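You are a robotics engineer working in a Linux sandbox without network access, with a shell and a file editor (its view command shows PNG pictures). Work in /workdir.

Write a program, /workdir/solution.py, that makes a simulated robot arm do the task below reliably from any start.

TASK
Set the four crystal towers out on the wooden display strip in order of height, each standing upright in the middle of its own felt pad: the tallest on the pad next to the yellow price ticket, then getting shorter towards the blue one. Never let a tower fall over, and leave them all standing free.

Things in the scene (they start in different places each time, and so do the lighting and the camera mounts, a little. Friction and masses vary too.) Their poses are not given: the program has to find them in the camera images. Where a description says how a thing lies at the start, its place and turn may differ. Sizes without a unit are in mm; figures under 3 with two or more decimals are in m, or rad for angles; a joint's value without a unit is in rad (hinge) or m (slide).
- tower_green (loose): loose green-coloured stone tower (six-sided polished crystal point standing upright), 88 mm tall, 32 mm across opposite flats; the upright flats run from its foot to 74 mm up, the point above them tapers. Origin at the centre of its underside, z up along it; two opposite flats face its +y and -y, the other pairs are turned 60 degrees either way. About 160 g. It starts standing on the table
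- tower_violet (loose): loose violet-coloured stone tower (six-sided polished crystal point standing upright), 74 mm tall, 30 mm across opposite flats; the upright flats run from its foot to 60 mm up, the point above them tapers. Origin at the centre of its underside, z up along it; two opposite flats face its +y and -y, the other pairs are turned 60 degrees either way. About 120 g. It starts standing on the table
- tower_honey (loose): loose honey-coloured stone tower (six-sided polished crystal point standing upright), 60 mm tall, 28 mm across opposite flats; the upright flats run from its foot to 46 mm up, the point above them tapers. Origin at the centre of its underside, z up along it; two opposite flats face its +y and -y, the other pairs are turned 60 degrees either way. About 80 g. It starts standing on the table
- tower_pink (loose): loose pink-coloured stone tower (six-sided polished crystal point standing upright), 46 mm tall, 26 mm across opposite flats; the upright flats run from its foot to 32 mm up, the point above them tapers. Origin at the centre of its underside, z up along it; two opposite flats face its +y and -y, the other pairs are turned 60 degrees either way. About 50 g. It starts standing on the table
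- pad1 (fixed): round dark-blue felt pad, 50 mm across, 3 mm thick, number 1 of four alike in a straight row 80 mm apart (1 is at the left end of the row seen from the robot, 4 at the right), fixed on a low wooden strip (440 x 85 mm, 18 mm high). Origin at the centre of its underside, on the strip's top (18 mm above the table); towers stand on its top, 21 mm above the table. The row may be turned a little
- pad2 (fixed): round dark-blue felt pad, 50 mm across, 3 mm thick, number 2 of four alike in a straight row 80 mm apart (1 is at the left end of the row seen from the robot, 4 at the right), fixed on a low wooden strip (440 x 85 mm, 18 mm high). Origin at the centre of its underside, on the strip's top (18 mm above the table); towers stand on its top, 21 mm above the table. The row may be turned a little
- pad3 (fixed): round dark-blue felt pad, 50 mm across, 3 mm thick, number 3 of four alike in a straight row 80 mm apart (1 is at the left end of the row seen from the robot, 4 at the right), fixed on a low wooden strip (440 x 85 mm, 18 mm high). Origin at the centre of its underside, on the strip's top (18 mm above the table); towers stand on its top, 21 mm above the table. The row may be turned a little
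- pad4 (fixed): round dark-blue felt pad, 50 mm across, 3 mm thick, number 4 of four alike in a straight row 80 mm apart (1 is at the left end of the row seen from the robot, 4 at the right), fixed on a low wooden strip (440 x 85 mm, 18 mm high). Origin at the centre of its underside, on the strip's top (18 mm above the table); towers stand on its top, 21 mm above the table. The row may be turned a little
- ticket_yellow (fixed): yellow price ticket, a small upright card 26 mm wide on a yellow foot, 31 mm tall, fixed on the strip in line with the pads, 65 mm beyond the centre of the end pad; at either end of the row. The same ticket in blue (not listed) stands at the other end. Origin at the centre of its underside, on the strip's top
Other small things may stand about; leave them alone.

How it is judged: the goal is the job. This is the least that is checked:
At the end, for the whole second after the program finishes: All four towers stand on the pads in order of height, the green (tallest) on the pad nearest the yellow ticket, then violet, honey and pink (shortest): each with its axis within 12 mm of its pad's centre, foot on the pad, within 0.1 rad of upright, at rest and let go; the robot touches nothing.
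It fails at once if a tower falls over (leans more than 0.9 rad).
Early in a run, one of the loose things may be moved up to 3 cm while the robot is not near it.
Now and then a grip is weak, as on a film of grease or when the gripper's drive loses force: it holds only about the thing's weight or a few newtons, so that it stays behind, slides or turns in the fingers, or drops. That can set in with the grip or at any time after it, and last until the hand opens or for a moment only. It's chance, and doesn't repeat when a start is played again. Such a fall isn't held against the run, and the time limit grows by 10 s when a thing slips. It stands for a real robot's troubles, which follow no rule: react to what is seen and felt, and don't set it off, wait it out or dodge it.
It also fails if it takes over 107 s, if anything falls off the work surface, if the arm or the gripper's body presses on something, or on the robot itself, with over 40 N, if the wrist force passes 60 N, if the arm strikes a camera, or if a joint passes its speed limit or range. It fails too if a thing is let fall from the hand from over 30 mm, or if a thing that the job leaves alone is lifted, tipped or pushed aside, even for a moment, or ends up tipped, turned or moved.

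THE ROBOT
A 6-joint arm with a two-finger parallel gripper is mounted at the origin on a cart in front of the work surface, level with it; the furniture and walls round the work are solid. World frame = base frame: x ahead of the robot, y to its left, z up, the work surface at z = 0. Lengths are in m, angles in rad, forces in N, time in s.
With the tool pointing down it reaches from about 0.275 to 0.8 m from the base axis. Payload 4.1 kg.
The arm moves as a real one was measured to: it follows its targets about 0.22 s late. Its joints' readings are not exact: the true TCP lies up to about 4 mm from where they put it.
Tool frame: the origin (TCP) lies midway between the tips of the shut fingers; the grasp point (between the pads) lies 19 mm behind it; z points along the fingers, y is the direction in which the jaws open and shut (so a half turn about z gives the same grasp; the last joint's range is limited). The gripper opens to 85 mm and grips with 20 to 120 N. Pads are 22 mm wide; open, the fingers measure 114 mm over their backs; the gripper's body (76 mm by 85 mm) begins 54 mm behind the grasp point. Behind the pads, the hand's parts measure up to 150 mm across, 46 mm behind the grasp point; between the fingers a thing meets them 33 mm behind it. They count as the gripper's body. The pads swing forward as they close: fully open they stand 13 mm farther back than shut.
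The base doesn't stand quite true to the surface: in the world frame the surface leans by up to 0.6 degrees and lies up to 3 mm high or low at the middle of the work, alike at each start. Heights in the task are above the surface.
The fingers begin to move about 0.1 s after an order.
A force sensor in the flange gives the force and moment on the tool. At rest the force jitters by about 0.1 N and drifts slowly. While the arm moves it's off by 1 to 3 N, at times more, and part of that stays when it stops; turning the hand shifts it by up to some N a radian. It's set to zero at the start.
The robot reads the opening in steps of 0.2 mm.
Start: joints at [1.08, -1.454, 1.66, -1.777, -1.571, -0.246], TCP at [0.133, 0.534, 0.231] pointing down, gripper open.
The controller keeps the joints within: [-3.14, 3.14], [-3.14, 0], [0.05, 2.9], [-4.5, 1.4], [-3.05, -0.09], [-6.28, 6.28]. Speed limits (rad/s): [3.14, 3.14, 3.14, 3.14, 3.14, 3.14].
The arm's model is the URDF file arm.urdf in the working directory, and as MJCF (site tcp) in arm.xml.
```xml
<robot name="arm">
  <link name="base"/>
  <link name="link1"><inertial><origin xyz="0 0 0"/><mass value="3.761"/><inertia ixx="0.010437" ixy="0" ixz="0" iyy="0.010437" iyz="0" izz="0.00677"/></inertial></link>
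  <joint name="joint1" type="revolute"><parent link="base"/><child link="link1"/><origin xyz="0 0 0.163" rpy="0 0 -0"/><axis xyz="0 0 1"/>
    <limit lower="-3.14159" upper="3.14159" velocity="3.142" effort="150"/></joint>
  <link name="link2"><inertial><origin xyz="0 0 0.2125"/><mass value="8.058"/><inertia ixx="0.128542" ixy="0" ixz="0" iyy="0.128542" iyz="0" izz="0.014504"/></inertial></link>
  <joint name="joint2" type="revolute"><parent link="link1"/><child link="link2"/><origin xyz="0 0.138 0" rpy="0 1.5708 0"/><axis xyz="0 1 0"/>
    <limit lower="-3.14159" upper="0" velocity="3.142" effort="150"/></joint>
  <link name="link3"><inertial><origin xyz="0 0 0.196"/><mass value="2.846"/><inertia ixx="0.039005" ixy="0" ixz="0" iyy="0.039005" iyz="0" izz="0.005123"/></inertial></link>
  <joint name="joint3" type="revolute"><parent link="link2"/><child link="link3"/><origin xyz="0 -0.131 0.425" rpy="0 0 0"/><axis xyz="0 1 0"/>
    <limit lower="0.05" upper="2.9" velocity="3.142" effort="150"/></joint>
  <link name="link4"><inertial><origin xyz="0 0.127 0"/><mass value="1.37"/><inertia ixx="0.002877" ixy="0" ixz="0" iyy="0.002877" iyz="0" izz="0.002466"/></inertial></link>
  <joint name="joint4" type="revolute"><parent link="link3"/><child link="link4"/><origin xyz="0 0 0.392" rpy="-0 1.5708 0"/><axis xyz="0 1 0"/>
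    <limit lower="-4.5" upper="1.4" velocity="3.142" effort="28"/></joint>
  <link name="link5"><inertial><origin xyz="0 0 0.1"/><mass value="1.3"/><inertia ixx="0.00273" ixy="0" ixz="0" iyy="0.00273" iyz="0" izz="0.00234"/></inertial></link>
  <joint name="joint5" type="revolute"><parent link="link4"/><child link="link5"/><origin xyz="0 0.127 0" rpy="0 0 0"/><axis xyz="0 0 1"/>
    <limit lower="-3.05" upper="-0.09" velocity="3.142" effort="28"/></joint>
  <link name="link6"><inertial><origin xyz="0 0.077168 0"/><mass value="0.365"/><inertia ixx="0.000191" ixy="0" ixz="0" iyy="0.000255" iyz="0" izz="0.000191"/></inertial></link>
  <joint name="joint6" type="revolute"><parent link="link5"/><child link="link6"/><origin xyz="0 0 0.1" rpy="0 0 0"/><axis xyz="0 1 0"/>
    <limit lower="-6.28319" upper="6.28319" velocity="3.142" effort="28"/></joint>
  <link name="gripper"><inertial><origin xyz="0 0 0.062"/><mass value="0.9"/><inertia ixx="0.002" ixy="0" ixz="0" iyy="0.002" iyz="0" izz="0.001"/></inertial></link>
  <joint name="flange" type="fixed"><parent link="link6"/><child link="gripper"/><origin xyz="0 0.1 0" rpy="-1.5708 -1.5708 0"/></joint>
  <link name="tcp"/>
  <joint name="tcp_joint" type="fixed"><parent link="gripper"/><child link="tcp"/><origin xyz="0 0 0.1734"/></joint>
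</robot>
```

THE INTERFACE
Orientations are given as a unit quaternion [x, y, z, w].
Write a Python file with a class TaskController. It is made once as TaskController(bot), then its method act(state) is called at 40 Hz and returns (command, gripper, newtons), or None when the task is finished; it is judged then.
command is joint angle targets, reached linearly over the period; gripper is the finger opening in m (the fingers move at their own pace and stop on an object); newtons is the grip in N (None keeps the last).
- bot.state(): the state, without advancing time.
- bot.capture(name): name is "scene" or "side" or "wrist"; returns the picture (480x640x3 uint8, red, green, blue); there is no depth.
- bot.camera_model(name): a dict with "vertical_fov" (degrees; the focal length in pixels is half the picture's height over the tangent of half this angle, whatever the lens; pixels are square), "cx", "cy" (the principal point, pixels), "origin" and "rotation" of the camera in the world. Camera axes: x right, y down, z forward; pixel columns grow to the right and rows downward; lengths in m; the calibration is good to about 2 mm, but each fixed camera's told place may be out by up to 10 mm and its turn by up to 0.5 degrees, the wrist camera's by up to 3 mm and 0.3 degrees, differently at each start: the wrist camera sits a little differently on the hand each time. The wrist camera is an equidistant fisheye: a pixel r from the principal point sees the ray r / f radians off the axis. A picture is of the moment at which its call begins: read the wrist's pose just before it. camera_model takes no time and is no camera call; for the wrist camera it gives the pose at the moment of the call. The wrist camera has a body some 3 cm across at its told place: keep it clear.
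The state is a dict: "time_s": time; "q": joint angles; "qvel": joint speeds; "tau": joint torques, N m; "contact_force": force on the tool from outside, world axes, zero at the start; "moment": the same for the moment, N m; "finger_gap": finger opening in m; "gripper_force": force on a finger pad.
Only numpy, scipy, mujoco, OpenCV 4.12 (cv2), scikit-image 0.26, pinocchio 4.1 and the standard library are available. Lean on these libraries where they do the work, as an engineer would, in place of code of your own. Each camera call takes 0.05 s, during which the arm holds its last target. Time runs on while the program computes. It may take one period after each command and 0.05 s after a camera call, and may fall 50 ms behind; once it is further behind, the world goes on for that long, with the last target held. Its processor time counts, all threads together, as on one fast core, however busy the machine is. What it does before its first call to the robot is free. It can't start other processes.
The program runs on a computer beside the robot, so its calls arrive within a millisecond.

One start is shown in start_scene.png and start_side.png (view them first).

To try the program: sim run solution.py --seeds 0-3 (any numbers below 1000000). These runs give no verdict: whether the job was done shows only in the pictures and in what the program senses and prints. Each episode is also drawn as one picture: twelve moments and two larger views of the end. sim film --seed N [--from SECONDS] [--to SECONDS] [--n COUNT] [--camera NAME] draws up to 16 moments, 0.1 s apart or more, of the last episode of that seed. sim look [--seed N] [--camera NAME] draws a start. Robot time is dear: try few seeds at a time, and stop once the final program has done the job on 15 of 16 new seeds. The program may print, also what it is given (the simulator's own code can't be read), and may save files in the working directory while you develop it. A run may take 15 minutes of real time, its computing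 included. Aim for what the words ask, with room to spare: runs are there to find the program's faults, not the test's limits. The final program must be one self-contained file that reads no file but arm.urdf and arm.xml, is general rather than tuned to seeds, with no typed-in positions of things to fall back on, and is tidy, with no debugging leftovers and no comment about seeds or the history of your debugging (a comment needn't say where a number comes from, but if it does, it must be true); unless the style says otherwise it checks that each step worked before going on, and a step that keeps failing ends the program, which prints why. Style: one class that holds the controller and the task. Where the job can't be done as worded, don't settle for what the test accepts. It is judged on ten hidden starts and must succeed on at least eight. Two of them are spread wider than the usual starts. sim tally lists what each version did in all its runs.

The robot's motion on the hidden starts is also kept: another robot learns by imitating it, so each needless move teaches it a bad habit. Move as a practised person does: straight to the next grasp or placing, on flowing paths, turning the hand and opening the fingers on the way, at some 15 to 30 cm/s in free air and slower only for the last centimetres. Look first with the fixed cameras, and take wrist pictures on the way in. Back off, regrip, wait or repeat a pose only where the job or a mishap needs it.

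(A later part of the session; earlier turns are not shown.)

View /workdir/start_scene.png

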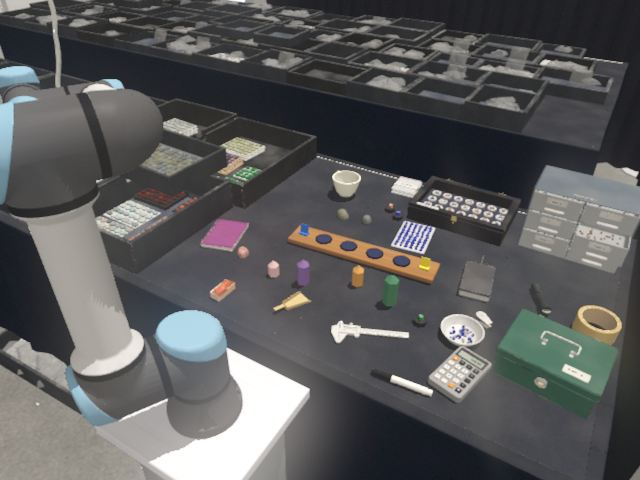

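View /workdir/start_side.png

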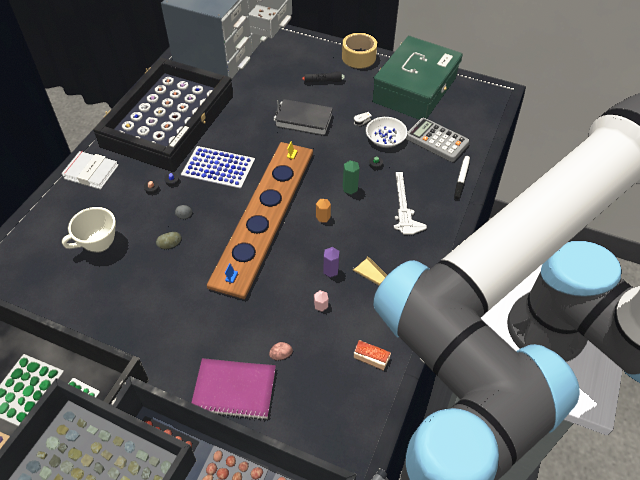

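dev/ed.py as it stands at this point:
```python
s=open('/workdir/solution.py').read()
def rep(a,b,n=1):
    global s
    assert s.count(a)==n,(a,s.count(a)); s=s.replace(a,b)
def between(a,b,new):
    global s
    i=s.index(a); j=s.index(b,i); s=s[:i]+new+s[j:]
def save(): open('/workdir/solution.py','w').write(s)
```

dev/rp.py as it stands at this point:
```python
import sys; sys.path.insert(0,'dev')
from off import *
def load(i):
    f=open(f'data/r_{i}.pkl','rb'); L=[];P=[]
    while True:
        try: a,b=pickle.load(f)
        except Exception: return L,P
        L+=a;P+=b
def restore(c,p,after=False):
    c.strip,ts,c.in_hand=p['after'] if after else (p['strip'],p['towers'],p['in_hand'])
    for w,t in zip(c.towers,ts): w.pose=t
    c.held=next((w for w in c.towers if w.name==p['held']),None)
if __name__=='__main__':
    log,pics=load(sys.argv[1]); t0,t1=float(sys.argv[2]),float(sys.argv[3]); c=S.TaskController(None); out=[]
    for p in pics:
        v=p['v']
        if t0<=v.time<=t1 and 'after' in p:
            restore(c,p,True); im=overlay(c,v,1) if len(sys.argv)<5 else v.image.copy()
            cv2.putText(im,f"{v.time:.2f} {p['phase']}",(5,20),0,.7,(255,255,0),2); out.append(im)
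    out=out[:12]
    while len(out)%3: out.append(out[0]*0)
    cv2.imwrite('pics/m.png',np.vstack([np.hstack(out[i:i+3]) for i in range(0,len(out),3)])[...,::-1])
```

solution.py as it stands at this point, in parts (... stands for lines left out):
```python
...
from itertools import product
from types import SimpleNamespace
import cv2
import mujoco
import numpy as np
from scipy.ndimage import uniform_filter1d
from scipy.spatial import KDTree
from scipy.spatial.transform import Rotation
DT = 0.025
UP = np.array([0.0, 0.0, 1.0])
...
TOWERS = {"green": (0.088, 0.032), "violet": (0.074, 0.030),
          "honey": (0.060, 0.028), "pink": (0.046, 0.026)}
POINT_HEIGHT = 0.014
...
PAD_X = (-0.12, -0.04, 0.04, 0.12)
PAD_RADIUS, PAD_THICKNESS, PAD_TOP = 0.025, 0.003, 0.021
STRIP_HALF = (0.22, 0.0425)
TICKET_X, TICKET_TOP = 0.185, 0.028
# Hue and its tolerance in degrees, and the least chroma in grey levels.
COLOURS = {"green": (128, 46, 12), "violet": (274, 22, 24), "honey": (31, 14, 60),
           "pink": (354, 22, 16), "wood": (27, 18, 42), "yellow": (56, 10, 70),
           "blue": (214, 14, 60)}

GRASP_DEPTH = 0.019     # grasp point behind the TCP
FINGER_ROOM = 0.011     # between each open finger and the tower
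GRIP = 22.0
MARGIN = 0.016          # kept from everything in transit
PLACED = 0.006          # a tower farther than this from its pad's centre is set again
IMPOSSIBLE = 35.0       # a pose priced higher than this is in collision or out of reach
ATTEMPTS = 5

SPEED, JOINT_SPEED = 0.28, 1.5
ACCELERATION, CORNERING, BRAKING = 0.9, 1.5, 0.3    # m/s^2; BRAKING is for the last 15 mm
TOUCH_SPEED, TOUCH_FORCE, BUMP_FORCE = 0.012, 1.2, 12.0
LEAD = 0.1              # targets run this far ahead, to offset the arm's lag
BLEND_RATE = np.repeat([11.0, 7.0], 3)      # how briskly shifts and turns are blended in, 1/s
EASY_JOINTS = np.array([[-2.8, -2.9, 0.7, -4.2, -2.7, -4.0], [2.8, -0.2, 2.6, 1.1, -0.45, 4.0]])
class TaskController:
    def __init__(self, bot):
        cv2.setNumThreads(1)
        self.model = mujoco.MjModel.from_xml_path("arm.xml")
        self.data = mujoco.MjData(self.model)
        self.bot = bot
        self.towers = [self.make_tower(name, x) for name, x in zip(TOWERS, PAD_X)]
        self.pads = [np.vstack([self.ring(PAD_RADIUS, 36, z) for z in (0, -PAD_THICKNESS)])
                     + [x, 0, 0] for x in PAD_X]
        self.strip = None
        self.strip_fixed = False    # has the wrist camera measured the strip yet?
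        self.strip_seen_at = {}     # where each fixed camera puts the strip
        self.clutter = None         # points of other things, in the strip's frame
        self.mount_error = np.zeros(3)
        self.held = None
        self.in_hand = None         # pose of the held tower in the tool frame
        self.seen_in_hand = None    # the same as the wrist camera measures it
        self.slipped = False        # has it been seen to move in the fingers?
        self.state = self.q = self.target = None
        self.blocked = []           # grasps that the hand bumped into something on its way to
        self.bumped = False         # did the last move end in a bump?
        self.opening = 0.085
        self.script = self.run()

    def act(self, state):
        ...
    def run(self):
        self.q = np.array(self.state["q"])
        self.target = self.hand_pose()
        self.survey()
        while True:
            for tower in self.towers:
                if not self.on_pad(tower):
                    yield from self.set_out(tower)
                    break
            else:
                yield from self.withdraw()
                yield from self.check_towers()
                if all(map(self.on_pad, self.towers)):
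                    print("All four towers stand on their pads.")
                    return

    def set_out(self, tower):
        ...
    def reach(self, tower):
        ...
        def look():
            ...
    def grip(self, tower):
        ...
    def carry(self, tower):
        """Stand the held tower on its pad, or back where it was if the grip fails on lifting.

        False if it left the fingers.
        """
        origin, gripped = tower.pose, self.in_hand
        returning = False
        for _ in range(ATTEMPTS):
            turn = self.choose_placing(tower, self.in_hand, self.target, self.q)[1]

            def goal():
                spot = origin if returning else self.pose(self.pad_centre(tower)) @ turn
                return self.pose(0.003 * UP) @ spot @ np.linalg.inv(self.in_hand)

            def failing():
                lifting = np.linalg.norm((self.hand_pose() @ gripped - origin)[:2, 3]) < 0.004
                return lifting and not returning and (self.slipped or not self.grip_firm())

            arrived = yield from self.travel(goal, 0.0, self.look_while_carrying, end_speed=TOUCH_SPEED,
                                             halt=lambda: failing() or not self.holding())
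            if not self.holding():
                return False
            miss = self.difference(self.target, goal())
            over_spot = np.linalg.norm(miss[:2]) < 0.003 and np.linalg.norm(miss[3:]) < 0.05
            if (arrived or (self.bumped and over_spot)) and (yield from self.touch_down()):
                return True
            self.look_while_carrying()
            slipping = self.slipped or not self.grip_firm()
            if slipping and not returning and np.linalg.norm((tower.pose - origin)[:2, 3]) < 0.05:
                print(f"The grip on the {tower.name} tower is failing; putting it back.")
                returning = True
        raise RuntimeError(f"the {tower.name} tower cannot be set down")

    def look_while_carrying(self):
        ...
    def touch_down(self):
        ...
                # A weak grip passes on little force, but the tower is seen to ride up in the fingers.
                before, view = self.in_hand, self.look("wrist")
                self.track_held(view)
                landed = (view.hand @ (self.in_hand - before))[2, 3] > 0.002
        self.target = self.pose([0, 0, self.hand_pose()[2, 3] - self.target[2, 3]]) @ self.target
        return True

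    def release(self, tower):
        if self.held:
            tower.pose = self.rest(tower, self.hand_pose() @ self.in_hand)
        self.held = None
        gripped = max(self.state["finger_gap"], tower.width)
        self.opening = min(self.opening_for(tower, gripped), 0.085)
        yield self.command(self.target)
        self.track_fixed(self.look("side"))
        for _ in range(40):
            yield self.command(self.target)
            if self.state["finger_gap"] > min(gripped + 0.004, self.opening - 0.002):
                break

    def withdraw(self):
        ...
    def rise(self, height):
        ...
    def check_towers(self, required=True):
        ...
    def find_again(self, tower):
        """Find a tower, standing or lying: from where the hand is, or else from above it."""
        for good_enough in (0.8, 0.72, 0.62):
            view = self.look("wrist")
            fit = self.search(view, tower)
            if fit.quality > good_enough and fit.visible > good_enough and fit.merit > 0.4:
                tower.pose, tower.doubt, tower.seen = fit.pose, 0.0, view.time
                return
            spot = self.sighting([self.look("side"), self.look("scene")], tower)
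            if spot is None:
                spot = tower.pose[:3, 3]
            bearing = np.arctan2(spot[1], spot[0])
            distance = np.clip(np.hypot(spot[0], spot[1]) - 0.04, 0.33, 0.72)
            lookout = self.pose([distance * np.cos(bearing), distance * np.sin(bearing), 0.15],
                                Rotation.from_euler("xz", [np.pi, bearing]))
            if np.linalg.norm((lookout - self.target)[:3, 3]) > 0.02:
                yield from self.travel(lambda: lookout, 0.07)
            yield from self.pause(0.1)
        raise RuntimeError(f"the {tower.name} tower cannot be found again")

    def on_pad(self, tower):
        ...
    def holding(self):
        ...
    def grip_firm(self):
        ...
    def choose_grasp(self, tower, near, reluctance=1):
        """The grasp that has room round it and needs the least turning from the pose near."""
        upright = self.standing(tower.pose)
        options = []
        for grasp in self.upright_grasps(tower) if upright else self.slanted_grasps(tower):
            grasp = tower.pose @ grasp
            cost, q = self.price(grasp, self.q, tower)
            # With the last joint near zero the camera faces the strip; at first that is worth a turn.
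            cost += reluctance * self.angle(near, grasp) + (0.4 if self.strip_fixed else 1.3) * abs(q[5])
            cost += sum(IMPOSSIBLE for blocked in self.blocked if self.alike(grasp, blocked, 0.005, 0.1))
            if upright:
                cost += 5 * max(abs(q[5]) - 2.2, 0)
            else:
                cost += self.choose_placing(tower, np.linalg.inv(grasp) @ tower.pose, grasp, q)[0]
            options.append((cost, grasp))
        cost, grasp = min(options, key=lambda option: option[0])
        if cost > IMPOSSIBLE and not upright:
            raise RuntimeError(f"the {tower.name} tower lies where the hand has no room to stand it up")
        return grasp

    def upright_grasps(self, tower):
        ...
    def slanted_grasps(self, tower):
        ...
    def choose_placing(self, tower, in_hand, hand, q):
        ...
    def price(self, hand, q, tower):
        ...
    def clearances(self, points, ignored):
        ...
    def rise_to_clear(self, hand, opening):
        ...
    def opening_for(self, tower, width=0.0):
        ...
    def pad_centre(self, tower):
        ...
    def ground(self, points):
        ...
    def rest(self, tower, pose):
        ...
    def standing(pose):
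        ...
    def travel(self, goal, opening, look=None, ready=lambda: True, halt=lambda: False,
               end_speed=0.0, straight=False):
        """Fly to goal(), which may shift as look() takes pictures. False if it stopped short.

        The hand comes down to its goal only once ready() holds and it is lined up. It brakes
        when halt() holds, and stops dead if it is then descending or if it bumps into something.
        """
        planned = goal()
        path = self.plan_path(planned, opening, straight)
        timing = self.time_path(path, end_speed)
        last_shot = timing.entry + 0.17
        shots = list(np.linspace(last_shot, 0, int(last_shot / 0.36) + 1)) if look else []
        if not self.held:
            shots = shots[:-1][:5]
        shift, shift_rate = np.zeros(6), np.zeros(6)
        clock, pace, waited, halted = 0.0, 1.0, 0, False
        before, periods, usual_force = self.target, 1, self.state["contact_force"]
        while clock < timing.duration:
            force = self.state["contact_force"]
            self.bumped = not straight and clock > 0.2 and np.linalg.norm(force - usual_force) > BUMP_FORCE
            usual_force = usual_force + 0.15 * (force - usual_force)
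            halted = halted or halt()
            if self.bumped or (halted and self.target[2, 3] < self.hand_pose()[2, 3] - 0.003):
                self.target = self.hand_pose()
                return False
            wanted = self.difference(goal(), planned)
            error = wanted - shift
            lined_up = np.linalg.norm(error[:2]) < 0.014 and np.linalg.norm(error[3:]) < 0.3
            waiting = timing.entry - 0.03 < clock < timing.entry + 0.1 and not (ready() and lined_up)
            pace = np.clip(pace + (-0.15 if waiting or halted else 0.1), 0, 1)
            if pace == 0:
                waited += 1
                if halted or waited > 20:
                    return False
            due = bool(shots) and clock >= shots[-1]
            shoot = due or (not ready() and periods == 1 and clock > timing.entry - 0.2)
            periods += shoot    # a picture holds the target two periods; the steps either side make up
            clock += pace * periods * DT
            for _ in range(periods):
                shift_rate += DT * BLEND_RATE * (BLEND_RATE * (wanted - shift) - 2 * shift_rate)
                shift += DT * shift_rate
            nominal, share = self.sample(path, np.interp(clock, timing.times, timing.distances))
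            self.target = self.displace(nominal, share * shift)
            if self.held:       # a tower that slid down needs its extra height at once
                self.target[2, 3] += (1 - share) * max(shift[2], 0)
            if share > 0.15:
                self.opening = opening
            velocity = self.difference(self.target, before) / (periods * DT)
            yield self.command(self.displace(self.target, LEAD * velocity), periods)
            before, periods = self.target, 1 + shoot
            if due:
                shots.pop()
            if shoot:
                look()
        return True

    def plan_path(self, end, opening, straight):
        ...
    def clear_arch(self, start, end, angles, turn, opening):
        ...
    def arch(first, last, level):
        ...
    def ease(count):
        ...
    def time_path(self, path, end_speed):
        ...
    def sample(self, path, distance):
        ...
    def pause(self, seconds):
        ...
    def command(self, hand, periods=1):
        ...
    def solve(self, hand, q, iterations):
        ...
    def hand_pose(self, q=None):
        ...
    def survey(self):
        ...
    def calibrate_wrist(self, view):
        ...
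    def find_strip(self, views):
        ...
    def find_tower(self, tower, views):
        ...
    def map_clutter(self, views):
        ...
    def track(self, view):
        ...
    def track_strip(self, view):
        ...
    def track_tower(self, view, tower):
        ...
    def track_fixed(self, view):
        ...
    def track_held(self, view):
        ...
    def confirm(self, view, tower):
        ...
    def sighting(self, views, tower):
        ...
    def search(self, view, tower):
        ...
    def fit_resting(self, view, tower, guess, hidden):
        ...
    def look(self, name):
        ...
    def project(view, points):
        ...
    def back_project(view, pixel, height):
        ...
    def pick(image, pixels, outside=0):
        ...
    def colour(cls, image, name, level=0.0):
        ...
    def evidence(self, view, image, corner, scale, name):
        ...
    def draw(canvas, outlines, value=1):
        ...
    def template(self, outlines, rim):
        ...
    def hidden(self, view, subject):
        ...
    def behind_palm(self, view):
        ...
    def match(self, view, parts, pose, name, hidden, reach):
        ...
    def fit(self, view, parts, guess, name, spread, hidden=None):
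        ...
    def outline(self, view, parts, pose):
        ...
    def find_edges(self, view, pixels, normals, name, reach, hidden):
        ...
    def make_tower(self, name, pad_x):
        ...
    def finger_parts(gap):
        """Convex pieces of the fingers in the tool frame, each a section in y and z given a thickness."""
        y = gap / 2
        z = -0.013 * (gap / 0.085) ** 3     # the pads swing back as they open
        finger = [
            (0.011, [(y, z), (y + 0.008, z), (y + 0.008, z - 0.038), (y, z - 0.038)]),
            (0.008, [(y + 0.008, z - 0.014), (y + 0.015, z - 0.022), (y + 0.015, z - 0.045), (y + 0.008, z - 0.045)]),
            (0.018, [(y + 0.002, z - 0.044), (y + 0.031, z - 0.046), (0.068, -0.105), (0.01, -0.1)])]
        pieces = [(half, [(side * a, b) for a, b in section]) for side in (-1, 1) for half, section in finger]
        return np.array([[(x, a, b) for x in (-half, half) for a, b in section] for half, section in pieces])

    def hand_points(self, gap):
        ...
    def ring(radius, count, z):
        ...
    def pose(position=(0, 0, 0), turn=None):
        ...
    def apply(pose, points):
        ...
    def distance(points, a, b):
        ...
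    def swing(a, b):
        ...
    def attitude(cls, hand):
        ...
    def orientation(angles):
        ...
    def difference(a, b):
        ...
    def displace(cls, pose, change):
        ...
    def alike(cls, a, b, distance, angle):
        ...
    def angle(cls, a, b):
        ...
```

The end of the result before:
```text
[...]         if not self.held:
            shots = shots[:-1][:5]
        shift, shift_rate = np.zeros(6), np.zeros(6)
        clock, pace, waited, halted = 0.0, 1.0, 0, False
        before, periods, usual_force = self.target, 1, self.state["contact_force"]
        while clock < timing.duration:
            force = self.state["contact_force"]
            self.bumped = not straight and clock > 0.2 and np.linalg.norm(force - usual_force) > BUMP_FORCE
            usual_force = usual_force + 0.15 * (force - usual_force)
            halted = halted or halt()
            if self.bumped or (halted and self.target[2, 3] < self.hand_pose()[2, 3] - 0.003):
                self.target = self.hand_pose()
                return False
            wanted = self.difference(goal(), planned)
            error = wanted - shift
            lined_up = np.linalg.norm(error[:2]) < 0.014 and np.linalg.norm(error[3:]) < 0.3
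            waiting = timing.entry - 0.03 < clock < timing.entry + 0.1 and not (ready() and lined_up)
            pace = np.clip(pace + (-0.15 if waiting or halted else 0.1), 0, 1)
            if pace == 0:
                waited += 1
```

```bash
cd /workdir; grep -o 'def [a-z_]*' solution.py | sort | uniq -d; sed -n '470,$p' solution.py | head -c 29000
```

```text
def look
                waited += 1
                if halted or waited > 20:
                    return False
            due = bool(shots) and clock >= shots[-1]
            shoot = due or (not ready() and periods == 1 and clock > timing.entry - 0.2)
            periods += shoot    # a picture holds the target two periods; the steps either side make up
            clock += pace * periods * DT
            for _ in range(periods):
                shift_rate += DT * BLEND_RATE * (BLEND_RATE * (wanted - shift) - 2 * shift_rate)
                shift += DT * shift_rate
            nominal, share = self.sample(path, np.interp(clock, timing.times, timing.distances))
            self.target = self.displace(nominal, share * shift)
            if self.held:       # a tower that slid down needs its extra height at once
                self.target[2, 3] += (1 - share) * max(shift[2], 0)
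            if share > 0.15:
                self.opening = opening
            velocity = self.difference(self.target, before) / (periods * DT)
            yield self.command(self.displace(self.target, LEAD * velocity), periods)
            before, periods = self.target, 1 + shoot
            if due:
                shots.pop()
            if shoot:
                look()
        return True

    def plan_path(self, end, opening, straight):
        """Points from the present target to a pose, and how much of the turn is done at each."""
        start = self.target
        a, b = start[:3, 3], end[:3, 3]
        angles = self.attitude(start)
        turn = self.attitude(end) - angles
        turn[2] = (turn[2] + np.pi) % (2 * np.pi) - np.pi
        if abs(self.q[5] - turn[2]) > 4.3:      # the other way round keeps the last joint in range
            turn[2] -= np.sign(turn[2]) * 2 * np.pi
        if straight or (np.linalg.norm((b - a)[:2]) < 0.004 and np.linalg.norm(turn) < 0.15 and a[2] > b[2]):
            middle = np.linspace(a, b, 21)
        else:
            middle = self.clear_arch(start, end, angles, turn, opening)
        lead_in, lead_out = (np.linspace(tip, joint, int(np.ceil(abs(joint - tip)[2] / 0.002)), endpoint=False)
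                             for tip, joint in ((a, middle[0]), (b, middle[-1])))
        points = np.vstack([lead_in, middle, lead_out[::-1]])
        distances = np.r_[0, np.cumsum(np.linalg.norm(np.diff(points, axis=0), axis=1) + 1e-5)]
        return SimpleNamespace(points=points, distances=distances, angles=angles, turn=turn,
                               shares=np.r_[np.zeros(len(lead_in)), self.ease(len(middle)), np.ones(len(lead_out))],
                               entry=len(lead_in) + len(middle) - 1)

    def clear_arch(self, start, end, angles, turn, opening):
        """The lowest arch that is clear, between the vertical stretches at either end of a move."""
        a, b = start[:3, 3], end[:3, 3]
        if self.held:
            body = np.vstack([self.hand_points(self.held.width), self.apply(self.in_hand, self.held.corners)])
            points = self.apply(start, body)
            leave, arrive = max(0.03 - (points[:, 2] - self.ground(points)).min(), 0), 0.012
        else:
            body = self.hand_points(opening)
            leave, arrive = 0.75 * self.rise_to_clear(start, opening), self.rise_to_clear(end, opening) + 0.006
        # A waiting tower that the hand is far from could be shifted before the hand gets there.
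        margins = MARGIN + np.r_[0, 0, [0.02 * (np.linalg.norm(tower.pose[:2, 3] - a[:2]) > 0.15
                                                and not self.on_pad(tower)) for tower in self.towers]]
        for raised in np.arange(0, 0.1, 0.007):
            first, last = a + (leave + raised / 3) * UP, b + (arrive + raised / 3) * UP
            level = max(first[2], last[2]) + 0.024 + raised / 1.5
            if leave < 0.005 and a[2] > last[2] + 0.015 + raised:       # high enough already
                first, level = a, a[2]
            arch = self.arch(first, last, level)
            checked = np.r_[0:len(arch) - 1:4, -1]
            turns = self.orientation(angles + self.ease(len(arch))[checked, None] * turn).as_matrix()
            swept = body @ turns.transpose(0, 2, 1) + arch[checked, None]
            needed = np.minimum(margins, self.clearances(swept[[0, -1]].reshape(-1, 3), self.held) - 0.002)
            if (self.clearances(swept.reshape(-1, 3), self.held) >= needed).all():
                break
        return arch

    @staticmethod
    def arch(first, last, level):
        """Evenly spaced points up a quarter ellipse, along a level stretch and down another."""
        span = np.r_[(last - first)[:2], 0]
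        rise, fall = level - first[2], level - last[2]
        stretch = span / max(np.linalg.norm(span) / 2.0, rise + fall)
        angle = np.linspace(0, np.pi / 2, 25)[:, None]
        points = np.vstack([first + rise * (np.sin(angle) * UP + (1 - np.cos(angle)) * stretch),
                            (last + fall * (np.sin(angle) * UP - (1 - np.cos(angle)) * stretch))[::-1]])
        along = np.r_[0, np.cumsum(np.linalg.norm(np.diff(points, axis=0), axis=1))]
        even = np.linspace(0, along[-1], max(int(along[-1] / 0.004), 20))
        return np.column_stack([np.interp(even, along, axis) for axis in points.T])

    @staticmethod
    def ease(count):
        u = np.linspace(0, 1, count)
        return u * u * (3 - 2 * u)

    def time_path(self, path, end_speed):
        """Distance against time, within the limits on speed and acceleration."""
        s = path.distances
        knots, joints = np.linspace(0, s[-1], 17), [self.q]
        for knot in knots:
            joints.append(self.solve(self.sample(path, knot)[0], joints[-1], 2))
        gearing = np.interp(s, knots, abs(np.gradient(joints[1:], knots, axis=0)).max(axis=1))
        bend = np.linalg.norm(np.gradient(np.gradient(path.points, s, axis=0), s, axis=0), axis=1)
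        limit = np.minimum(np.sqrt(CORNERING / (uniform_filter1d(bend, 3) + 1e-6)), JOINT_SPEED / (gearing + 1e-6))
        # One swell of speed flows better than a spurt before each bend.
        middle = abs(s - s[-1] / 2).argmin()
        swell = np.r_[np.minimum.accumulate(limit[middle::-1])[::-1], np.minimum.accumulate(limit[middle + 1:])]
        left = s[-1] - s
        gentle = np.minimum(left, 0.015)
        stopping = np.sqrt(end_speed ** 2 + 2 * BRAKING * gentle + 2 * ACCELERATION * (left - gentle))
        speed = np.min([limit, np.clip(swell, SPEED / 2, SPEED), stopping], axis=0)
        speed[0] = 0
        steps = np.diff(s)
        for i, step in enumerate(steps):
            speed[i + 1] = min(speed[i + 1], np.sqrt(speed[i] ** 2 + 2 * ACCELERATION * step))
        for i, step in reversed(list(enumerate(steps))):
            speed[i] = min(speed[i], np.sqrt(speed[i + 1] ** 2 + 2 * ACCELERATION * step))
        when = np.r_[0, np.cumsum(2 * steps / (speed[1:] + speed[:-1]))] + 0.04
        times = np.arange(0, when[-1] + 0.15, 0.005)
        distances = np.interp(times, when, s) + end_speed * np.maximum(times - when[-1], 0)
        return SimpleNamespace(times=times, distances=uniform_filter1d(distances, 25, mode="nearest"),
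                               duration=when[-1], entry=when[path.entry])

    def sample(self, path, distance):
        point = [np.interp(distance, path.distances, axis) for axis in path.points.T]
        share = np.interp(distance, path.distances, path.shares)
        return self.pose(point, self.orientation(path.angles + share * path.turn)), share

    def pause(self, seconds):
        for _ in range(round(seconds / DT)):
            yield self.command(self.target)

    def command(self, hand, periods=1):
        """The order that takes the hand to a pose, at no more than a safe joint speed."""
        step = self.solve(hand, self.q, 3) - self.q
        self.q = self.q + step / max(1.0, abs(step).max() / (1.6 * JOINT_SPEED * periods * DT))
        return self.q, self.opening, GRIP

    def solve(self, hand, q, iterations):
        """Joint angles for a hand pose, by damped Newton steps from q."""
        jacobian = np.zeros((6, 6))
        for _ in range(iterations):
            error = self.difference(hand, self.hand_pose(q))
            if abs(error).max() < 1e-5:
                break
            mujoco.mj_comPos(self.model, self.data)
            mujoco.mj_jacSite(self.model, self.data, jacobian[:3], jacobian[3:], 0)
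            step = np.linalg.solve(jacobian.T @ jacobian + 1e-5 * np.eye(6), jacobian.T @ error)
            q = q + step / max(1.0, abs(step).max() / 0.4)
        return q

    def hand_pose(self, q=None):
        self.data.qpos[:] = self.state["q"] if q is None else q
        mujoco.mj_kinematics(self.model, self.data)
        hand = self.pose(self.data.site_xpos[0])
        hand[:3, :3] = self.data.site_xmat[0].reshape(3, 3)
        return hand

    # ------------------------------------------------------------------ first look

    def survey(self):
        """Find the strip, the towers and the clutter with the fixed cameras."""
        views = [self.look("side"), self.look("scene")]
        self.calibrate_wrist(self.look("wrist"))
        self.find_strip(views)
        for tower in self.towers:
            if not self.find_tower(tower, views):
                raise RuntimeError(f"the {tower.name} tower is not to be seen")
        self.map_clutter(views)

    def calibrate_wrist(self, view):
        """Tell where the camera sits on the hand from the bright edges of the open fingers."""
        half_gap, face = view.gap / 2 + 0.0013, 0.011
        y, z = np.meshgrid(half_gap + np.linspace(-0.006, 0.006, 61), np.linspace(-0.044, -0.026, 10))
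        edges = []
        for side in (-1, 1):
            points = self.apply(view.hand, np.stack([np.full_like(y, face), side * y, z], axis=-1))
            profile = self.pick(view.image, self.project(view, points)).mean(axis=(0, 2))
            edges.append(y[0, np.argmax(uniform_filter1d(np.gradient(profile), 3))])
        camera = self.apply(np.linalg.inv(view.hand), view.origin)
        scale = 2 * half_gap / sum(edges)
        error = [(scale - 1) * (camera[0] - face), scale * (edges[0] + camera[1]) - half_gap - camera[1], 0]
        self.mount_error = np.clip(error, -0.004, 0.004)

    def find_strip(self, views):
        """Find four pads in a row in a top view, and which end has the yellow ticket."""
        cell = 0.004
        grid = np.stack(np.meshgrid(np.arange(0.15, 1.0, cell), np.arange(-0.6, 0.6, cell), [PAD_TOP],
                                    indexing="ij"), axis=-1)[:, :, 0]
        radius = np.hypot(*np.mgrid[-10:11, -10:11]) * cell
        disc, rim = radius < PAD_RADIUS - 0.002, (radius > PAD_RADIUS + 0.002) & (radius < 0.04)
        headings = np.pi / 2 + np.linspace(-0.8, 0.8, 54)
        found = []
        for view in views:
            wood = self.colour(self.pick(view.image, self.project(view, grid)), "wood")
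            pad = cv2.filter2D(wood, -1, rim / rim.sum() - disc / disc.sum())
            rows = []
            for heading in headings:
                offsets = np.rint(np.outer(PAD_X, [np.cos(heading), np.sin(heading)]) / cell).astype(int)
                rows.append(sum(pad[30 + i:i - 31, 30 + j:j - 31] for i, j in offsets) / 4)
            rows, centres = np.array(rows), grid[30:-31, 30:-31]
            if found:
                rows *= np.linalg.norm(centres - found[0][:3, 3], axis=-1) < 0.045
            k, i, j = np.unravel_index(rows.argmax(), rows.shape)
            if not found and rows[k, i, j] < 0.5:
                raise RuntimeError("the display strip is not to be seen")
            rough = self.pose(centres[i, j], Rotation.from_euler("z", headings[k]))
            found.append(self.fit(view, self.pads, rough, "pad", [0.01, 0.01, 0, 0, 0, 0.05]).pose)
        self.strip = found[0].copy()
        self.strip[:3, 3] = 0.6 * found[0][:3, 3] + 0.4 * found[1][:3, 3]
        ticket = np.stack(np.meshgrid(np.linspace(-0.015, 0.015, 9), np.linspace(-0.015, 0.015, 9),
                                      [0.005, 0.015]), axis=-1).reshape(1, -1, 3)
        vote = 0.0
        for view, strip in zip(views, found):
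            self.strip_seen_at[view.name] = strip[:3, 3]
            view.origin = view.origin + self.strip[:3, 3] - strip[:3, 3]
            for end in (-1, 1):
                points = self.apply(self.strip, ticket + [end * TICKET_X, 0, 0])
                patch = self.pick(view.image, self.project(view, points))
                vote += end * (self.colour(patch, "blue") - self.colour(patch, "yellow")).mean()
        if abs(vote) < 0.1:
            raise RuntimeError("the price tickets are not to be seen")
        if vote < 0:
            self.strip = self.strip @ self.pose(turn=Rotation.from_euler("z", np.pi))

    def find_tower(self, tower, views):
        """Of the places that look like the standing tower in one view, take the best in both."""
        cell = 0.004
        table = self.strip[2, 3] - PAD_TOP
        grid = np.stack(np.meshgrid(np.arange(0.2, 0.85, cell), np.arange(-0.5, 0.5, cell), [table],
                                    indexing="ij"), axis=-1)[:, :, 0]
        middle = grid.mean(axis=(0, 1))
        total = 0
        for view in views:
            outline = self.project(view, tower.corners + middle)
            centre = self.project(view, middle + tower.height / 2 * UP)
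            corner = np.floor(outline.min(axis=0)).astype(int) - 4
            template = self.template([outline - corner], 3)
            evidence = self.evidence(view, view.image, np.zeros(2), 1, tower.name)
            score = cv2.filter2D(evidence, -1, template, anchor=tuple(np.rint(centre - corner).astype(int)))
            total = total + np.maximum(self.pick(score, self.project(view, grid + tower.height / 2 * UP)), 0)
        total *= np.linalg.norm(grid[..., :2], axis=-1) < 0.82
        best = np.unravel_index(total.argmax(), total.shape)
        tower.pose, tower.doubt = self.pose(grid[best]), 0.008
        fits = [self.fit(views[0], [tower.corners], tower.pose @ self.pose(turn=Rotation.from_euler("z", turn)),
                         tower.name, [0.002, 0.002, 0, 0, 0, 0.3]) for turn in (0, 0.35, -0.35)]
        tower.pose = max(fits, key=lambda fit: fit.quality).pose
        return total[best] > 0.6

    def map_clutter(self, views):
        """Keep the low points that both cameras see something at, apart from towers and strip."""
        grid = np.stack(np.meshgrid(np.arange(0.2, 0.85, 0.006), np.arange(-0.5, 0.5, 0.006),
                                    [0.006, 0.014, 0.022, 0.03]), axis=-1).reshape(-1, 4, 3)
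        taken = True
        for view in views:
            seen = self.pick(view.image, self.project(view, grid)).astype(np.float32)
            taken &= abs(seen - np.median(seen[::7], axis=(0, 1))).max(axis=-1) > 45
        for tower in self.towers:
            taken &= np.linalg.norm(grid[..., :2] - tower.pose[:2, 3], axis=-1) > tower.radius + 0.014
        local = self.apply(np.linalg.inv(self.strip), grid)
        taken &= (abs(local[..., :2]) > np.add(STRIP_HALF, 0.012)).any(axis=-1)
        # Something seen only well above the table must stand on a base too dark to make out.
        floating = taken[:, 1:].any(axis=1) & ~taken[:, 0]
        bases = local[floating, :1] + self.ring(0.014, 8, 0.002)
        self.clutter = KDTree(np.vstack([local[taken], bases.reshape(-1, 3)]))

    # ------------------------------------------------------------------ keeping track

    def track(self, view):
        """Refine the strip and the free towers from a wrist picture."""
        if view.hand[2, 2] < -0.9:
            self.track_strip(view)
        for tower in self.towers:
            sight = view.origin - tower.pose[:3, 3]
            if tower is not self.held and sight[2] > 0.5 * np.linalg.norm(sight):
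                self.track_tower(view, tower)

    def track_strip(self, view):
        hidden = self.hidden(view, None)
        guess, spread = self.strip, [0.002, 0.002, 0.0015, 0.002, 0.004, 0.005]
        if not self.strip_fixed:
            score, guess = self.match(view, self.pads, guess, "pad", hidden, 0.03)
            spread = [0.01, 0.01, 0.005, 0.002, 0.005, 0.02]
            if score < 0.3:
                return
        fit = self.fit(view, self.pads, guess, "pad", spread, hidden)
        if fit.quality < 0.7 or fit.visible < (0.12 if self.strip_fixed else 0.4):
            return
        if not self.strip_fixed:
            for tower in self.towers:
                if tower.doubt:
                    tower.pose = self.pose((fit.pose - self.strip)[:3, 3]) @ tower.pose
        self.strip, self.strip_fixed = fit.pose, True

    def track_tower(self, view, tower):
        hidden = self.hidden(view, tower)
        score, guess = self.match(view, [tower.corners], tower.pose, tower.name, hidden, 0.045)
        if score > 0.35:
            fit = self.fit_resting(view, tower, guess, hidden)
            if fit.quality > 0.75 and fit.visible > 0.5:
                tower.pose, tower.doubt, tower.seen = fit.pose, 0.0, view.time

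    def track_fixed(self, view):
        """Notice from a fixed camera whether a waiting tower has been moved."""
        for tower in self.towers:
            if not self.on_pad(tower) and np.linalg.norm((tower.pose - view.hand)[:2, 3]) > 0.05:
                score, found = self.match(view, [tower.corners], tower.pose, tower.name, None, 0.045)
                if score > 0.75 and np.linalg.norm((found - tower.pose)[:3, 3]) > 0.008 + tower.doubt:
                    tower.pose, tower.doubt = found, 0.005

    def track_held(self, view):
        """Notice whether the held tower has slid or turned in the fingers since the last picture."""
        tower, first = self.held, self.seen_in_hand is None
        expected = view.hand @ (self.in_hand if first else self.seen_in_hand)
        grasp_point = self.apply(view.hand, -GRASP_DEPTH * UP)
        spread = [0.003, 0.003, 0.006, 0.06, 0.06, 0.2]
        hidden = self.behind_palm(view)
        best = self.fit(view, [tower.corners], expected, tower.name, spread, hidden)
        if best.quality < 0.8:
            matches = []
            for swing, slide in product((0, 0.25, -0.25, 0.5, -0.5), (0, 0.011, 0.022)):
                slip = self.pose(grasp_point - slide * UP, Rotation.from_rotvec(swing * view.hand[:3, 1]))
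                matches.append(self.match(view, [tower.corners], slip @ self.pose(-grasp_point) @ expected,
                                          tower.name, hidden, 0.008))
            for _, guess in sorted(matches, key=lambda match: -match[0])[:6]:
                fit = self.fit(view, [tower.corners], guess, tower.name, spread, hidden)
                if fit.quality > best.quality + 0.03:
                    best = fit
        if best.quality > 0.7:
            moved = (np.linalg.norm(best.pose[:3, 3] - expected[:3, 3]) > (0.006 if first else 0.003)
                     or np.linalg.norm(best.pose[:3, 2] - expected[:3, 2]) > 0.05)
            if moved:
                self.in_hand = np.linalg.inv(view.hand) @ best.pose @ np.linalg.inv(expected) @ view.hand @ self.in_hand
                self.slipped = self.slipped or not first
            if moved or first:
                self.seen_in_hand = np.linalg.inv(view.hand) @ best.pose
            tower.seen = view.time
        tower.pose = view.hand @ self.in_hand

    def confirm(self, view, tower):
        """Does a fixed camera show the tower where it is thought to be?"""
        score, found = self.match(view, [tower.corners], tower.pose, tower.name, None, 0.005)
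        return score > 0.3 and self.fit_resting(view, tower, found, None).quality > 0.75

    def sighting(self, views, tower):
        """Where the fixed cameras show the tower, if they do."""
        best = max((self.search(view, tower) for view in views), key=lambda fit: fit.merit)
        return self.apply(best.pose, tower.height / 2 * UP) if best.merit > 0.55 else None

    def search(self, view, tower):
        """The resting pose that best explains a patch of the tower's colour anywhere in a picture."""
        hidden = self.hidden(view, tower) if view.name == "wrist" else None
        patches = self.evidence(view, view.image, np.zeros(2), 1, tower.name) > 0.1
        _, _, sizes, centres = cv2.connectedComponentsWithStats(patches.astype(np.uint8))
        last_seen = self.apply(tower.pose, tower.height / 2 * UP)
        spots = []
        for size, centre in zip(sizes[1:, cv2.CC_STAT_AREA], centres[1:]):
            if size > 30:
                spot = self.back_project(view, centre, 0.025)
                area = size * (np.linalg.norm(spot - view.origin) / view.focal) ** 2
                if 0.1 < area / (tower.height * tower.width) < 4:
                    spots.append(spot)
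        spots = sorted(spots, key=lambda spot: np.linalg.norm(spot - last_seen))[:4] + [last_seen]
        turns = [Rotation.identity()] + [Rotation.from_euler("xz", [np.pi / 2, heading])
                                         for heading in np.arange(18) * np.pi / 9]
        matches = []
        for spot in spots:
            for turn in turns:
                guess = self.rest(tower, self.pose(spot, turn) @ self.pose(-tower.height / 2 * UP))
                matches.append(self.match(view, [tower.corners], guess, tower.name, hidden, 0.03))
        fits = []
        for _, guess in sorted(matches, key=lambda match: -match[0])[:12]:
            fit = self.fit_resting(view, tower, guess, hidden)
            score = self.match(view, [tower.corners], fit.pose, tower.name, hidden, 0.0)[0]
            fit.merit = fit.quality * np.sqrt(max(score, 0))
            fits.append(fit)
        return max(fits, key=lambda fit: fit.merit)

    def fit_resting(self, view, tower, guess, hidden):
        """Fit a tower that rests on the ground, trying other turns if the first fits badly."""
        upright = self.standing(guess)
        best = None
        for turn in (0, 0.35, -0.35, 0) if upright else (0, 0):
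            start = best.pose if best and not turn else guess @ self.pose(turn=Rotation.from_euler("z", turn))
            start = self.rest(tower, start)
            lean = 0.05 * (start[2, 2] < 0.999)
            spread = [0.005, 0.005, 0, lean, lean, 0.3] if upright else [0.005, 0, 0.005, 0, 0.3, 0]
            fit = self.fit(view, [tower.corners], start, tower.name, spread, hidden)
            if best is None or fit.quality > best.quality:
                best = fit
            if best.quality > 0.88:
                break
        return best

    # ------------------------------------------------------------------ pictures

    def look(self, name):
        state, camera = self.bot.state(), self.bot.camera_model(name)
        image = self.bot.capture(name)
        hand, origin = self.hand_pose(state["q"]), np.array(camera["origin"])
        if name == "wrist":
            origin += hand[:3, :3] @ self.mount_error
        elif name in self.strip_seen_at:
            origin += self.strip[:3, 3] - self.strip_seen_at[name]
        return SimpleNamespace(
            name=name, image=image, origin=origin, axes=Rotation.from_quat(camera["rotation"]).as_matrix(),
            focal=image.shape[0] / 2 / np.tan(np.radians(camera["vertical_fov"]) / 2),
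            centre=np.array([camera["cx"], camera["cy"]]), hand=hand, gap=state["finger_gap"],
            time=state["time_s"], level=float(np.median(image[::8, ::8, 1])))

    @staticmethod
    def project(view, points):
        local = (points - view.origin) @ view.axes
        if view.name == "wrist":
            off_axis = np.hypot(local[..., 0], local[..., 1]) + 1e-9
            scale = np.arctan2(off_axis, local[..., 2]) / off_axis
        else:
            scale = 1 / local[..., 2]
        return view.centre + view.focal * scale[..., None] * local[..., :2]

    @staticmethod
    def back_project(view, pixel, height):
        """The point at the given height that a pixel sees."""
        x, y = (pixel - view.centre) / view.focal
        r = np.hypot(x, y) + 1e-9
        ray = view.axes @ [x, y, r / np.tan(r) if view.name == "wrist" else 1.0]
        return view.origin + ray * (height - view.origin[2]) / ray[2]

    @staticmethod
    def pick(image, pixels, outside=0):
        return cv2.remap(image, pixels.astype(np.float32), None, cv2.INTER_LINEAR, borderValue=outside)

    @classmethod
    def colour(cls, image, name, level=0.0):
        """How much each pixel looks like the named thing, 0 to 1; level is the table's brightness."""
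        if name == "pad":
            return 1 - cls.colour(image, "wood")
        hue, saturation, value = cv2.split(cv2.cvtColor(image, cv2.COLOR_RGB2HSV_FULL).astype(np.float32))
        hue *= 360 / 256
        wanted, tolerance, least = COLOURS[name]
        clipped = np.clip((value - 240) / 10, 0, 1)     # overexposure shifts the hue
        off_hue = abs((hue - wanted + 180) % 360 - 180) - tolerance - 14 * clipped
        chroma = saturation * value / 255
        likeness = np.clip(0.5 - off_hue / 6, 0, 1) * np.clip(2 * chroma / least - 1.5, 0, 1)
        if name == "violet":    # glare from the wood reddens its shaded faces
            likeness = np.where((abs(hue - 305) < 18) & (chroma > least), np.maximum(likeness, 0.5), likeness)
        if name == "pink":
            likeness *= np.clip((125 - saturation) / 20, 0, 1) * np.clip((value - min(1.4 * level, 180)) / 25, 0, 1)
            likeness = np.maximum(likeness, 0.7 * np.clip((value - 225) / 15, 0, 1) * (chroma < 25))
        return likeness

    def evidence(self, view, image, corner, scale, name):
        """Half a vote for or against the named thing at each pixel of a cut-out of the view."""
        votes = self.colour(image, name, view.level) - 0.5
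        if name == "honey":     # the wood has the same colour, so it abstains
            x, y = np.add(STRIP_HALF, 0.003)
            plan = np.array([(a, b, c) for a in (-x, x) for b in (-y, y) for c in (-PAD_TOP, 0)])
            lengths = [plan * [1 / 8, 1, 1] + [x * k / 8, 0, 0] for k in range(-7, 8, 2)]
            wood = np.zeros(votes.shape, np.uint8)
            for parts, value in ((lengths, 1), (self.pads, 0)):
                self.draw(wood, (self.project(view, self.apply(self.strip, np.array(parts))) - corner) / scale, value)
            votes[(wood > 0) & (votes > 0)] = 0
        return votes

    @staticmethod
    def draw(canvas, outlines, value=1):
        for outline in outlines:
            hull = cv2.convexHull(np.rint(16 * outline).astype(np.int32))
            cv2.fillConvexPoly(canvas, hull, value, shift=4)
        return canvas

    def template(self, outlines, rim):
        """Weights that add up votes to 1 for a shape that fills the outlines and no more."""
        width, height = np.ceil(np.max(outlines, axis=(0, 1))).astype(int) + rim + 2
        inside = self.draw(np.zeros((height, width), np.uint8), outlines)
        around = cv2.dilate(inside, np.ones((2 * rim + 1,) * 2, np.uint8)) - inside
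        return (inside / inside.sum() - around / around.sum()).astype(np.float32)

    def hidden(self, view, subject):
        """The pixels of a wrist picture that the hand or a tower other than the subject may cover."""
        parts = [self.apply(view.hand, part) for part in self.finger_parts(view.gap)]
        parts += [self.apply(tower.pose, tower.corners) for tower in self.towers if tower is not subject]
        mask = self.draw(self.behind_palm(view), [self.project(view, part) for part in parts], 255)
        return cv2.dilate(mask, np.ones((7, 7), np.uint8))

    def behind_palm(self, view):
        mask = np.zeros(view.image.shape[:2], np.uint8)
        mask[int(self.project(view, self.apply(view.hand, np.array([0.02, 0, -0.077])))[1]):] = 255
        return mask

    def match(self, view, parts, pose, name, hidden, reach):
        """Slide a thing's silhouette over the picture: the best score, and the pose it means."""
        points = self.apply(pose, np.array(parts))
        middle = points.mean(axis=(0, 1))
        outlines, centre = self.project(view, points), self.project(view, middle)
        if abs(centre - view.centre).max() > 400:
            return 0.0, pose
        scale, rim = (3 if view.name == "wrist" else 1), 3
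        room = int(reach * view.focal / np.linalg.norm(middle - view.origin) / scale) + 1
        corner = np.floor(outlines.min(axis=(0, 1))) - (rim + 1) * scale
        template = self.template((outlines - corner) / scale, rim)
        corner -= room * scale
        rows, columns = np.indices(np.add(template.shape, 2 * room))
        pixels = np.dstack([columns, rows]) * scale + corner
        votes = self.evidence(view, self.pick(view.image, pixels), corner, scale, name)
        votes[self.pick(np.zeros_like(view.image[..., 0]) if hidden is None else hidden, pixels, 255) > 0] = 0
        _, score, _, best = cv2.minMaxLoc(cv2.matchTemplate(votes, template, cv2.TM_CCORR))
        found = self.back_project(
```

```bash
cd /workdir; python3 - <<'E'
import sys; sys.path.insert(0,'dev')
from ed import *
rep('''        self.strip_fixed = False    # has the wrist camera measured the strip yet?
''','''        self.pads_seen = 0.0        # the most pads that a wrist picture has shown
''')
rep("(0.4 if self.strip_fixed else 1.3)","(0.4 if self.pads_seen else 1.3)")
between("    def track_strip","    def track_tower",'''    def track_strip(self, view):
        hidden = self.hidden(view, None)
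        rough = self.pads_seen < 1.5
        guess, spread = self.strip, [0.002, 0.002, 0.0015, 0.002, 0.004, 0.005]
        if rough:
            guess = self.match(view, self.pads, guess, "pad", hidden, 0.03)[1]
            spread = [0.01, 0.01, 0.005, 0.002, 0.005, 0.02]
        fit = self.fit(view, self.pads, guess, "pad", spread, hidden)
        pads = fit.visible * len(self.pads)
        if fit.quality < 0.7 or pads < (1.5 if rough and not self.held else 0.5):
            return
        for tower in self.towers:
            if tower.doubt:     # the fixed cameras place a tower relative to the strip
                tower.pose = self.pose((fit.pose - self.strip)[:3, 3]) @ tower.pose
        self.strip, self.pads_seen = fit.pose, max(self.pads_seen, pads)

''')
rep('''            arrived = yield from self.travel(goal, 0.0, self.look_while_carrying, end_speed=TOUCH_SPEED,
''','''            arrived = yield from self.travel(goal, 0.0, self.look_while_carrying, end_speed=TOUCH_SPEED,
                                             ready=lambda: returning or self.pads_seen > 0,
''')
between("        for good_enough in","            bearing =",'''        for attempt, good_enough in enumerate((0.8, 0.72, 0.72, 0.7)):
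            view = self.look("wrist")
            fit = self.search(view, tower)
            # From the side, a standing tower and one lying away from the camera look alike.
            if (min(fit.quality, fit.visible) > good_enough and fit.merit > 0.4
                    and self.steepness(view, fit.pose) > 0.8):
                tower.pose, tower.doubt, tower.seen = fit.pose, 0.0, view.time
                return
            spot = self.sighting([self.look("side"), self.look("scene")], tower)
            if spot is None or attempt == 2:
                spot = tower.pose[:3, 3]
''')
rep('''            sight = view.origin - tower.pose[:3, 3]
            if tower is not self.held and sight[2] > 0.5 * np.linalg.norm(sight):''','''            if tower is not self.held and self.steepness(view, tower.pose) > 0.5:''')
rep('''    @staticmethod
    def pick(''','''    @staticmethod
    def steepness(view, pose):
        """The sine of the angle at which a camera looks down on a thing."""
        sight = view.origin - pose[:3, 3]
        return sight[2] / np.linalg.norm(sight)

    @staticmethod
    def pick(''')
rep('''            fit.merit = fit.quality * np.sqrt(max(score, 0))
''','''            strayed = np.linalg.norm(fit.pose[:2, 3] - last_seen[:2])
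            fit.merit = fit.quality * np.sqrt(max(score, 0)) - 0.5 * strayed
''')
rep('''"""The resting pose that best explains a patch of the tower's colour anywhere in a picture."""''','''"""The resting pose that best explains a patch of the tower's colour, the nearer the better."""''')
rep('''        """Of the places that look like the standing tower in one view, take the best in both."""''','''        """Take the place that looks most like the standing tower in both views together."""''')
rep('''                self.in_hand = np.linalg.inv(view.hand) @ best.pose @ np.linalg.inv(expected) @ view.hand @ self.in_hand
''','''                motion = best.pose @ np.linalg.inv(expected)
                self.in_hand = np.linalg.inv(view.hand) @ motion @ view.hand @ self.in_hand
''')
rep('''        while True:
            for tower in self.towers:
                if not self.on_pad(tower):
                    yield from self.set_out(tower)
                    break
            else:
                yield from self.withdraw()
                yield from self.check_towers()
                if all(map(self.on_pad, self.towers)):
                    print("All four towers stand on their pads.")
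                    return
''','''        while self.waiting():
            yield from self.set_out(self.waiting()[0])
            if not self.waiting():
                yield from self.withdraw()
                yield from self.check_towers()
        print("All four towers stand on their pads.")

    def waiting(self):
        return [tower for tower in self.towers if not self.on_pad(tower)]
''')
rep('''        for tower in self.towers:
            if not self.on_pad(tower) and np.linalg.norm((tower.pose - view.hand)[:2, 3]) > 0.05:''','''        for tower in self.waiting():
            if np.linalg.norm((tower.pose - view.hand)[:2, 3]) > 0.05:''')
rep('''            waiting = timing.entry - 0.03''','''            unsure = timing.entry - 0.03''')
rep("-0.15 if waiting or halted","-0.15 if unsure or halted")
rep('''        gripped = max(self.state["finger_gap"], tower.width)
        self.opening = min(self.opening_for(tower, gripped), 0.085)''','''        gripped = max(self.state["finger_gap"], tower.width)
        self.opening = min(self.opening_for(tower, gripped), FULLY_OPEN)''')
rep("        self.opening = 0.085\n","        self.opening = FULLY_OPEN\n")
rep("(gap / 0.085)","(gap / FULLY_OPEN)")
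rep("GRIP = 22.0\n","FULLY_OPEN, GRIP = 0.085, 22.0\n")
rep('''    def release(self, tower):
''','''    def release(self, tower):
        """Open the fingers, and glance at the waiting towers while they get going."""
''')
rep("''' ".strip(),"",0) if False else None
save()
E
cat > dev/margins.py <<'E'
import sys; sys.path.insert(0,'dev')
from rp import *
import copy,os
np.set_printoptions(precision=2,suppress=True,linewidth=200)
starts=[]
for fn in sorted(glob.glob('data/p0_*')):
    starts.append(pickle.load(open(fn,'rb')))
rows=[]
src=open('solution.py').read().replace("        return total[best] > 0.6","        far=np.linalg.norm(grid-grid[best],axis=-1)>.035; self.m.append((total[best],total[far].max())); return total[best] > 0.6").replace("        if abs(vote) < 0.1:","        self.vote=vote\n        if abs(vote) < 0.1:").replace("            if not found and rows[k, i, j] < 0.5:","            self.sr.append(rows[k,i,j])\n            if not found and rows[k, i, j] < 0.5:")
ns={}; exec(src,ns)
for gain,veil,tint in ((1,0,(1,1,1)),(.6,0,(1,1,1)),(1.5,0,(1,1,1)),(.85,35,(1,1,1)),(1,0,(1.1,1,.85)),(1,0,(.88,1,1.12))):
  M=[];V=[];SR=[];bad=0
  for k,d in enumerate(starts):
    b=Bot(); b.d={n:(d[n][0],np.clip(d[n][1]*gain*np.array(tint)+veil,0,255).astype('u1')) for n in('side','scene','wrist')}; b.st=d['st']; c=ns['TaskController'](b); c.state=b.st; c.m=[]; c.sr=[]
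    try: c.survey()
    except RuntimeError as e: print(k,e); continue
    P=np.array([w.pose[:2,3] for w in c.towers]+[c.pad_centre(c.towers[0])[:2]])
    if len(rows)<len(starts): rows.append((P,c.mount_error))
    e=np.linalg.norm(P-rows[k][0],axis=1)
    if e.max()>.006 or abs(c.mount_error-rows[k][1]).max()>.001: print(' start',k,'moved',e*1e3,(c.mount_error-rows[k][1])*1e3)
    M.append(c.m);V.append(abs(c.vote));SR.append(c.sr)
  M=np.array(M); print(gain,veil,tint,'best min',M[...,0].min(0),'second max',M[...,1].max(0),'min gap',(M[...,0]-M[...,1]).min(0),'vote',round(min(V),2),'strip',np.min(SR,0))
E
python3 dev/margins.py
```

```text
1 0 (1, 1, 1) best min [1.54 1.37 1.23 1.42] second max [0.73 0.5  0.8  1.2 ] min gap [0.83 0.95 0.47 0.4 ] vote 1.8 strip [0.96 0.92]
1 the honey tower is not to be seen
11 the violet tower is not to be seen
13 the violet tower is not to be seen
14 the violet tower is not to be seen
0.6 0 (1, 1, 1) best min [1.36 0.65 0.7  1.12] second max [0.66 0.44 0.52 1.07] min gap [0.89 0.35 0.28 0.04] vote 1.79 strip [0.97 0.91]
1.5 0 (1, 1, 1) best min [1.54 1.45 1.22 1.16] second max [0.72 0.54 0.84 0.95] min gap [0.87 0.92 0.5  0.32] vote 2.35 strip [0.76 0.35]
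0.85 35 (1, 1, 1) best min [1.53 1.09 1.   1.21] second max [0.73 0.49 0.73 1.11] min gap [0.84 0.71 0.27 0.18] vote 1.72 strip [0.97 0.92]
0 the violet tower is not to be seen
1 the violet tower is not to be seen
2 the violet tower is not to be seen
3 the violet tower is not to be seen
4 the violet tower is not to be seen
6 the violet tower is not to be seen
8 the violet tower is not to be seen
9 the violet tower is not to be seen
10 the violet tower is not to be seen
11 the violet tower is not to be seen
12 the violet tower is not to be seen
13 the violet tower is not to be seen
14 the violet tower is not to be seen
15 the violet tower is not to be seen
1 0 (1.1, 1, 0.85) best min [1.64 0.67 1.49 0.86] second max [0.57 0.21 0.85 0.3 ] min gap [1.08 0.49 0.63 0.56] vote 1.65 strip [0.99 0.96]
 start 0 moved [  0.01 245.56   0.01 471.17   0.01] [0. 0. 0.]
 start 1 moved [  0.04 285.72   0.08 332.35   0.  ] [0. 0. 0.]
 start 2 moved [  0.43   0.26   0.12 558.28   0.  ] [0.15 0.09 0.  ]
3 the violet tower is not to be seen
 start 4 moved [  0.02   0.2    0.01 569.21   0.  ] [0. 0. 0.]
 start 5 moved [  0.22 477.94   0.07 466.24   0.  ] [0. 0. 0.]
 start 6 moved [  0.04   0.28   0.32 360.69   0.07] [0. 0. 0.]
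7 the violet tower is not to be seen
8 the violet tower is not to be seen
 start 9 moved [  0.04   0.1    0.07 372.39   0.03] [0. 0. 0.]
 start 10 moved [  0.13   0.03   0.05 433.72   0.01] [0. 0. 0.]
 start 11 moved [  0.12   0.05   0.17 320.75   0.01] [0. 0. 0.]
12 the violet tower is not to be seen
 start 13 moved [  0.08   0.03   0.22 466.85   0.07] [0. 0. 0.]
14 the violet tower is not to be seen
 start 15 moved [  0.04   0.02   0.04 376.25   0.01] [0. 0. 0.]
1 0 (0.88, 1, 1.12) best min [1.53 0.6  0.84 0.62] second max [0.75 0.6  0.59 0.57] min gap [0.87 0.02 0.27 0.06] vote 2.43 strip [0.96 0.91]
```

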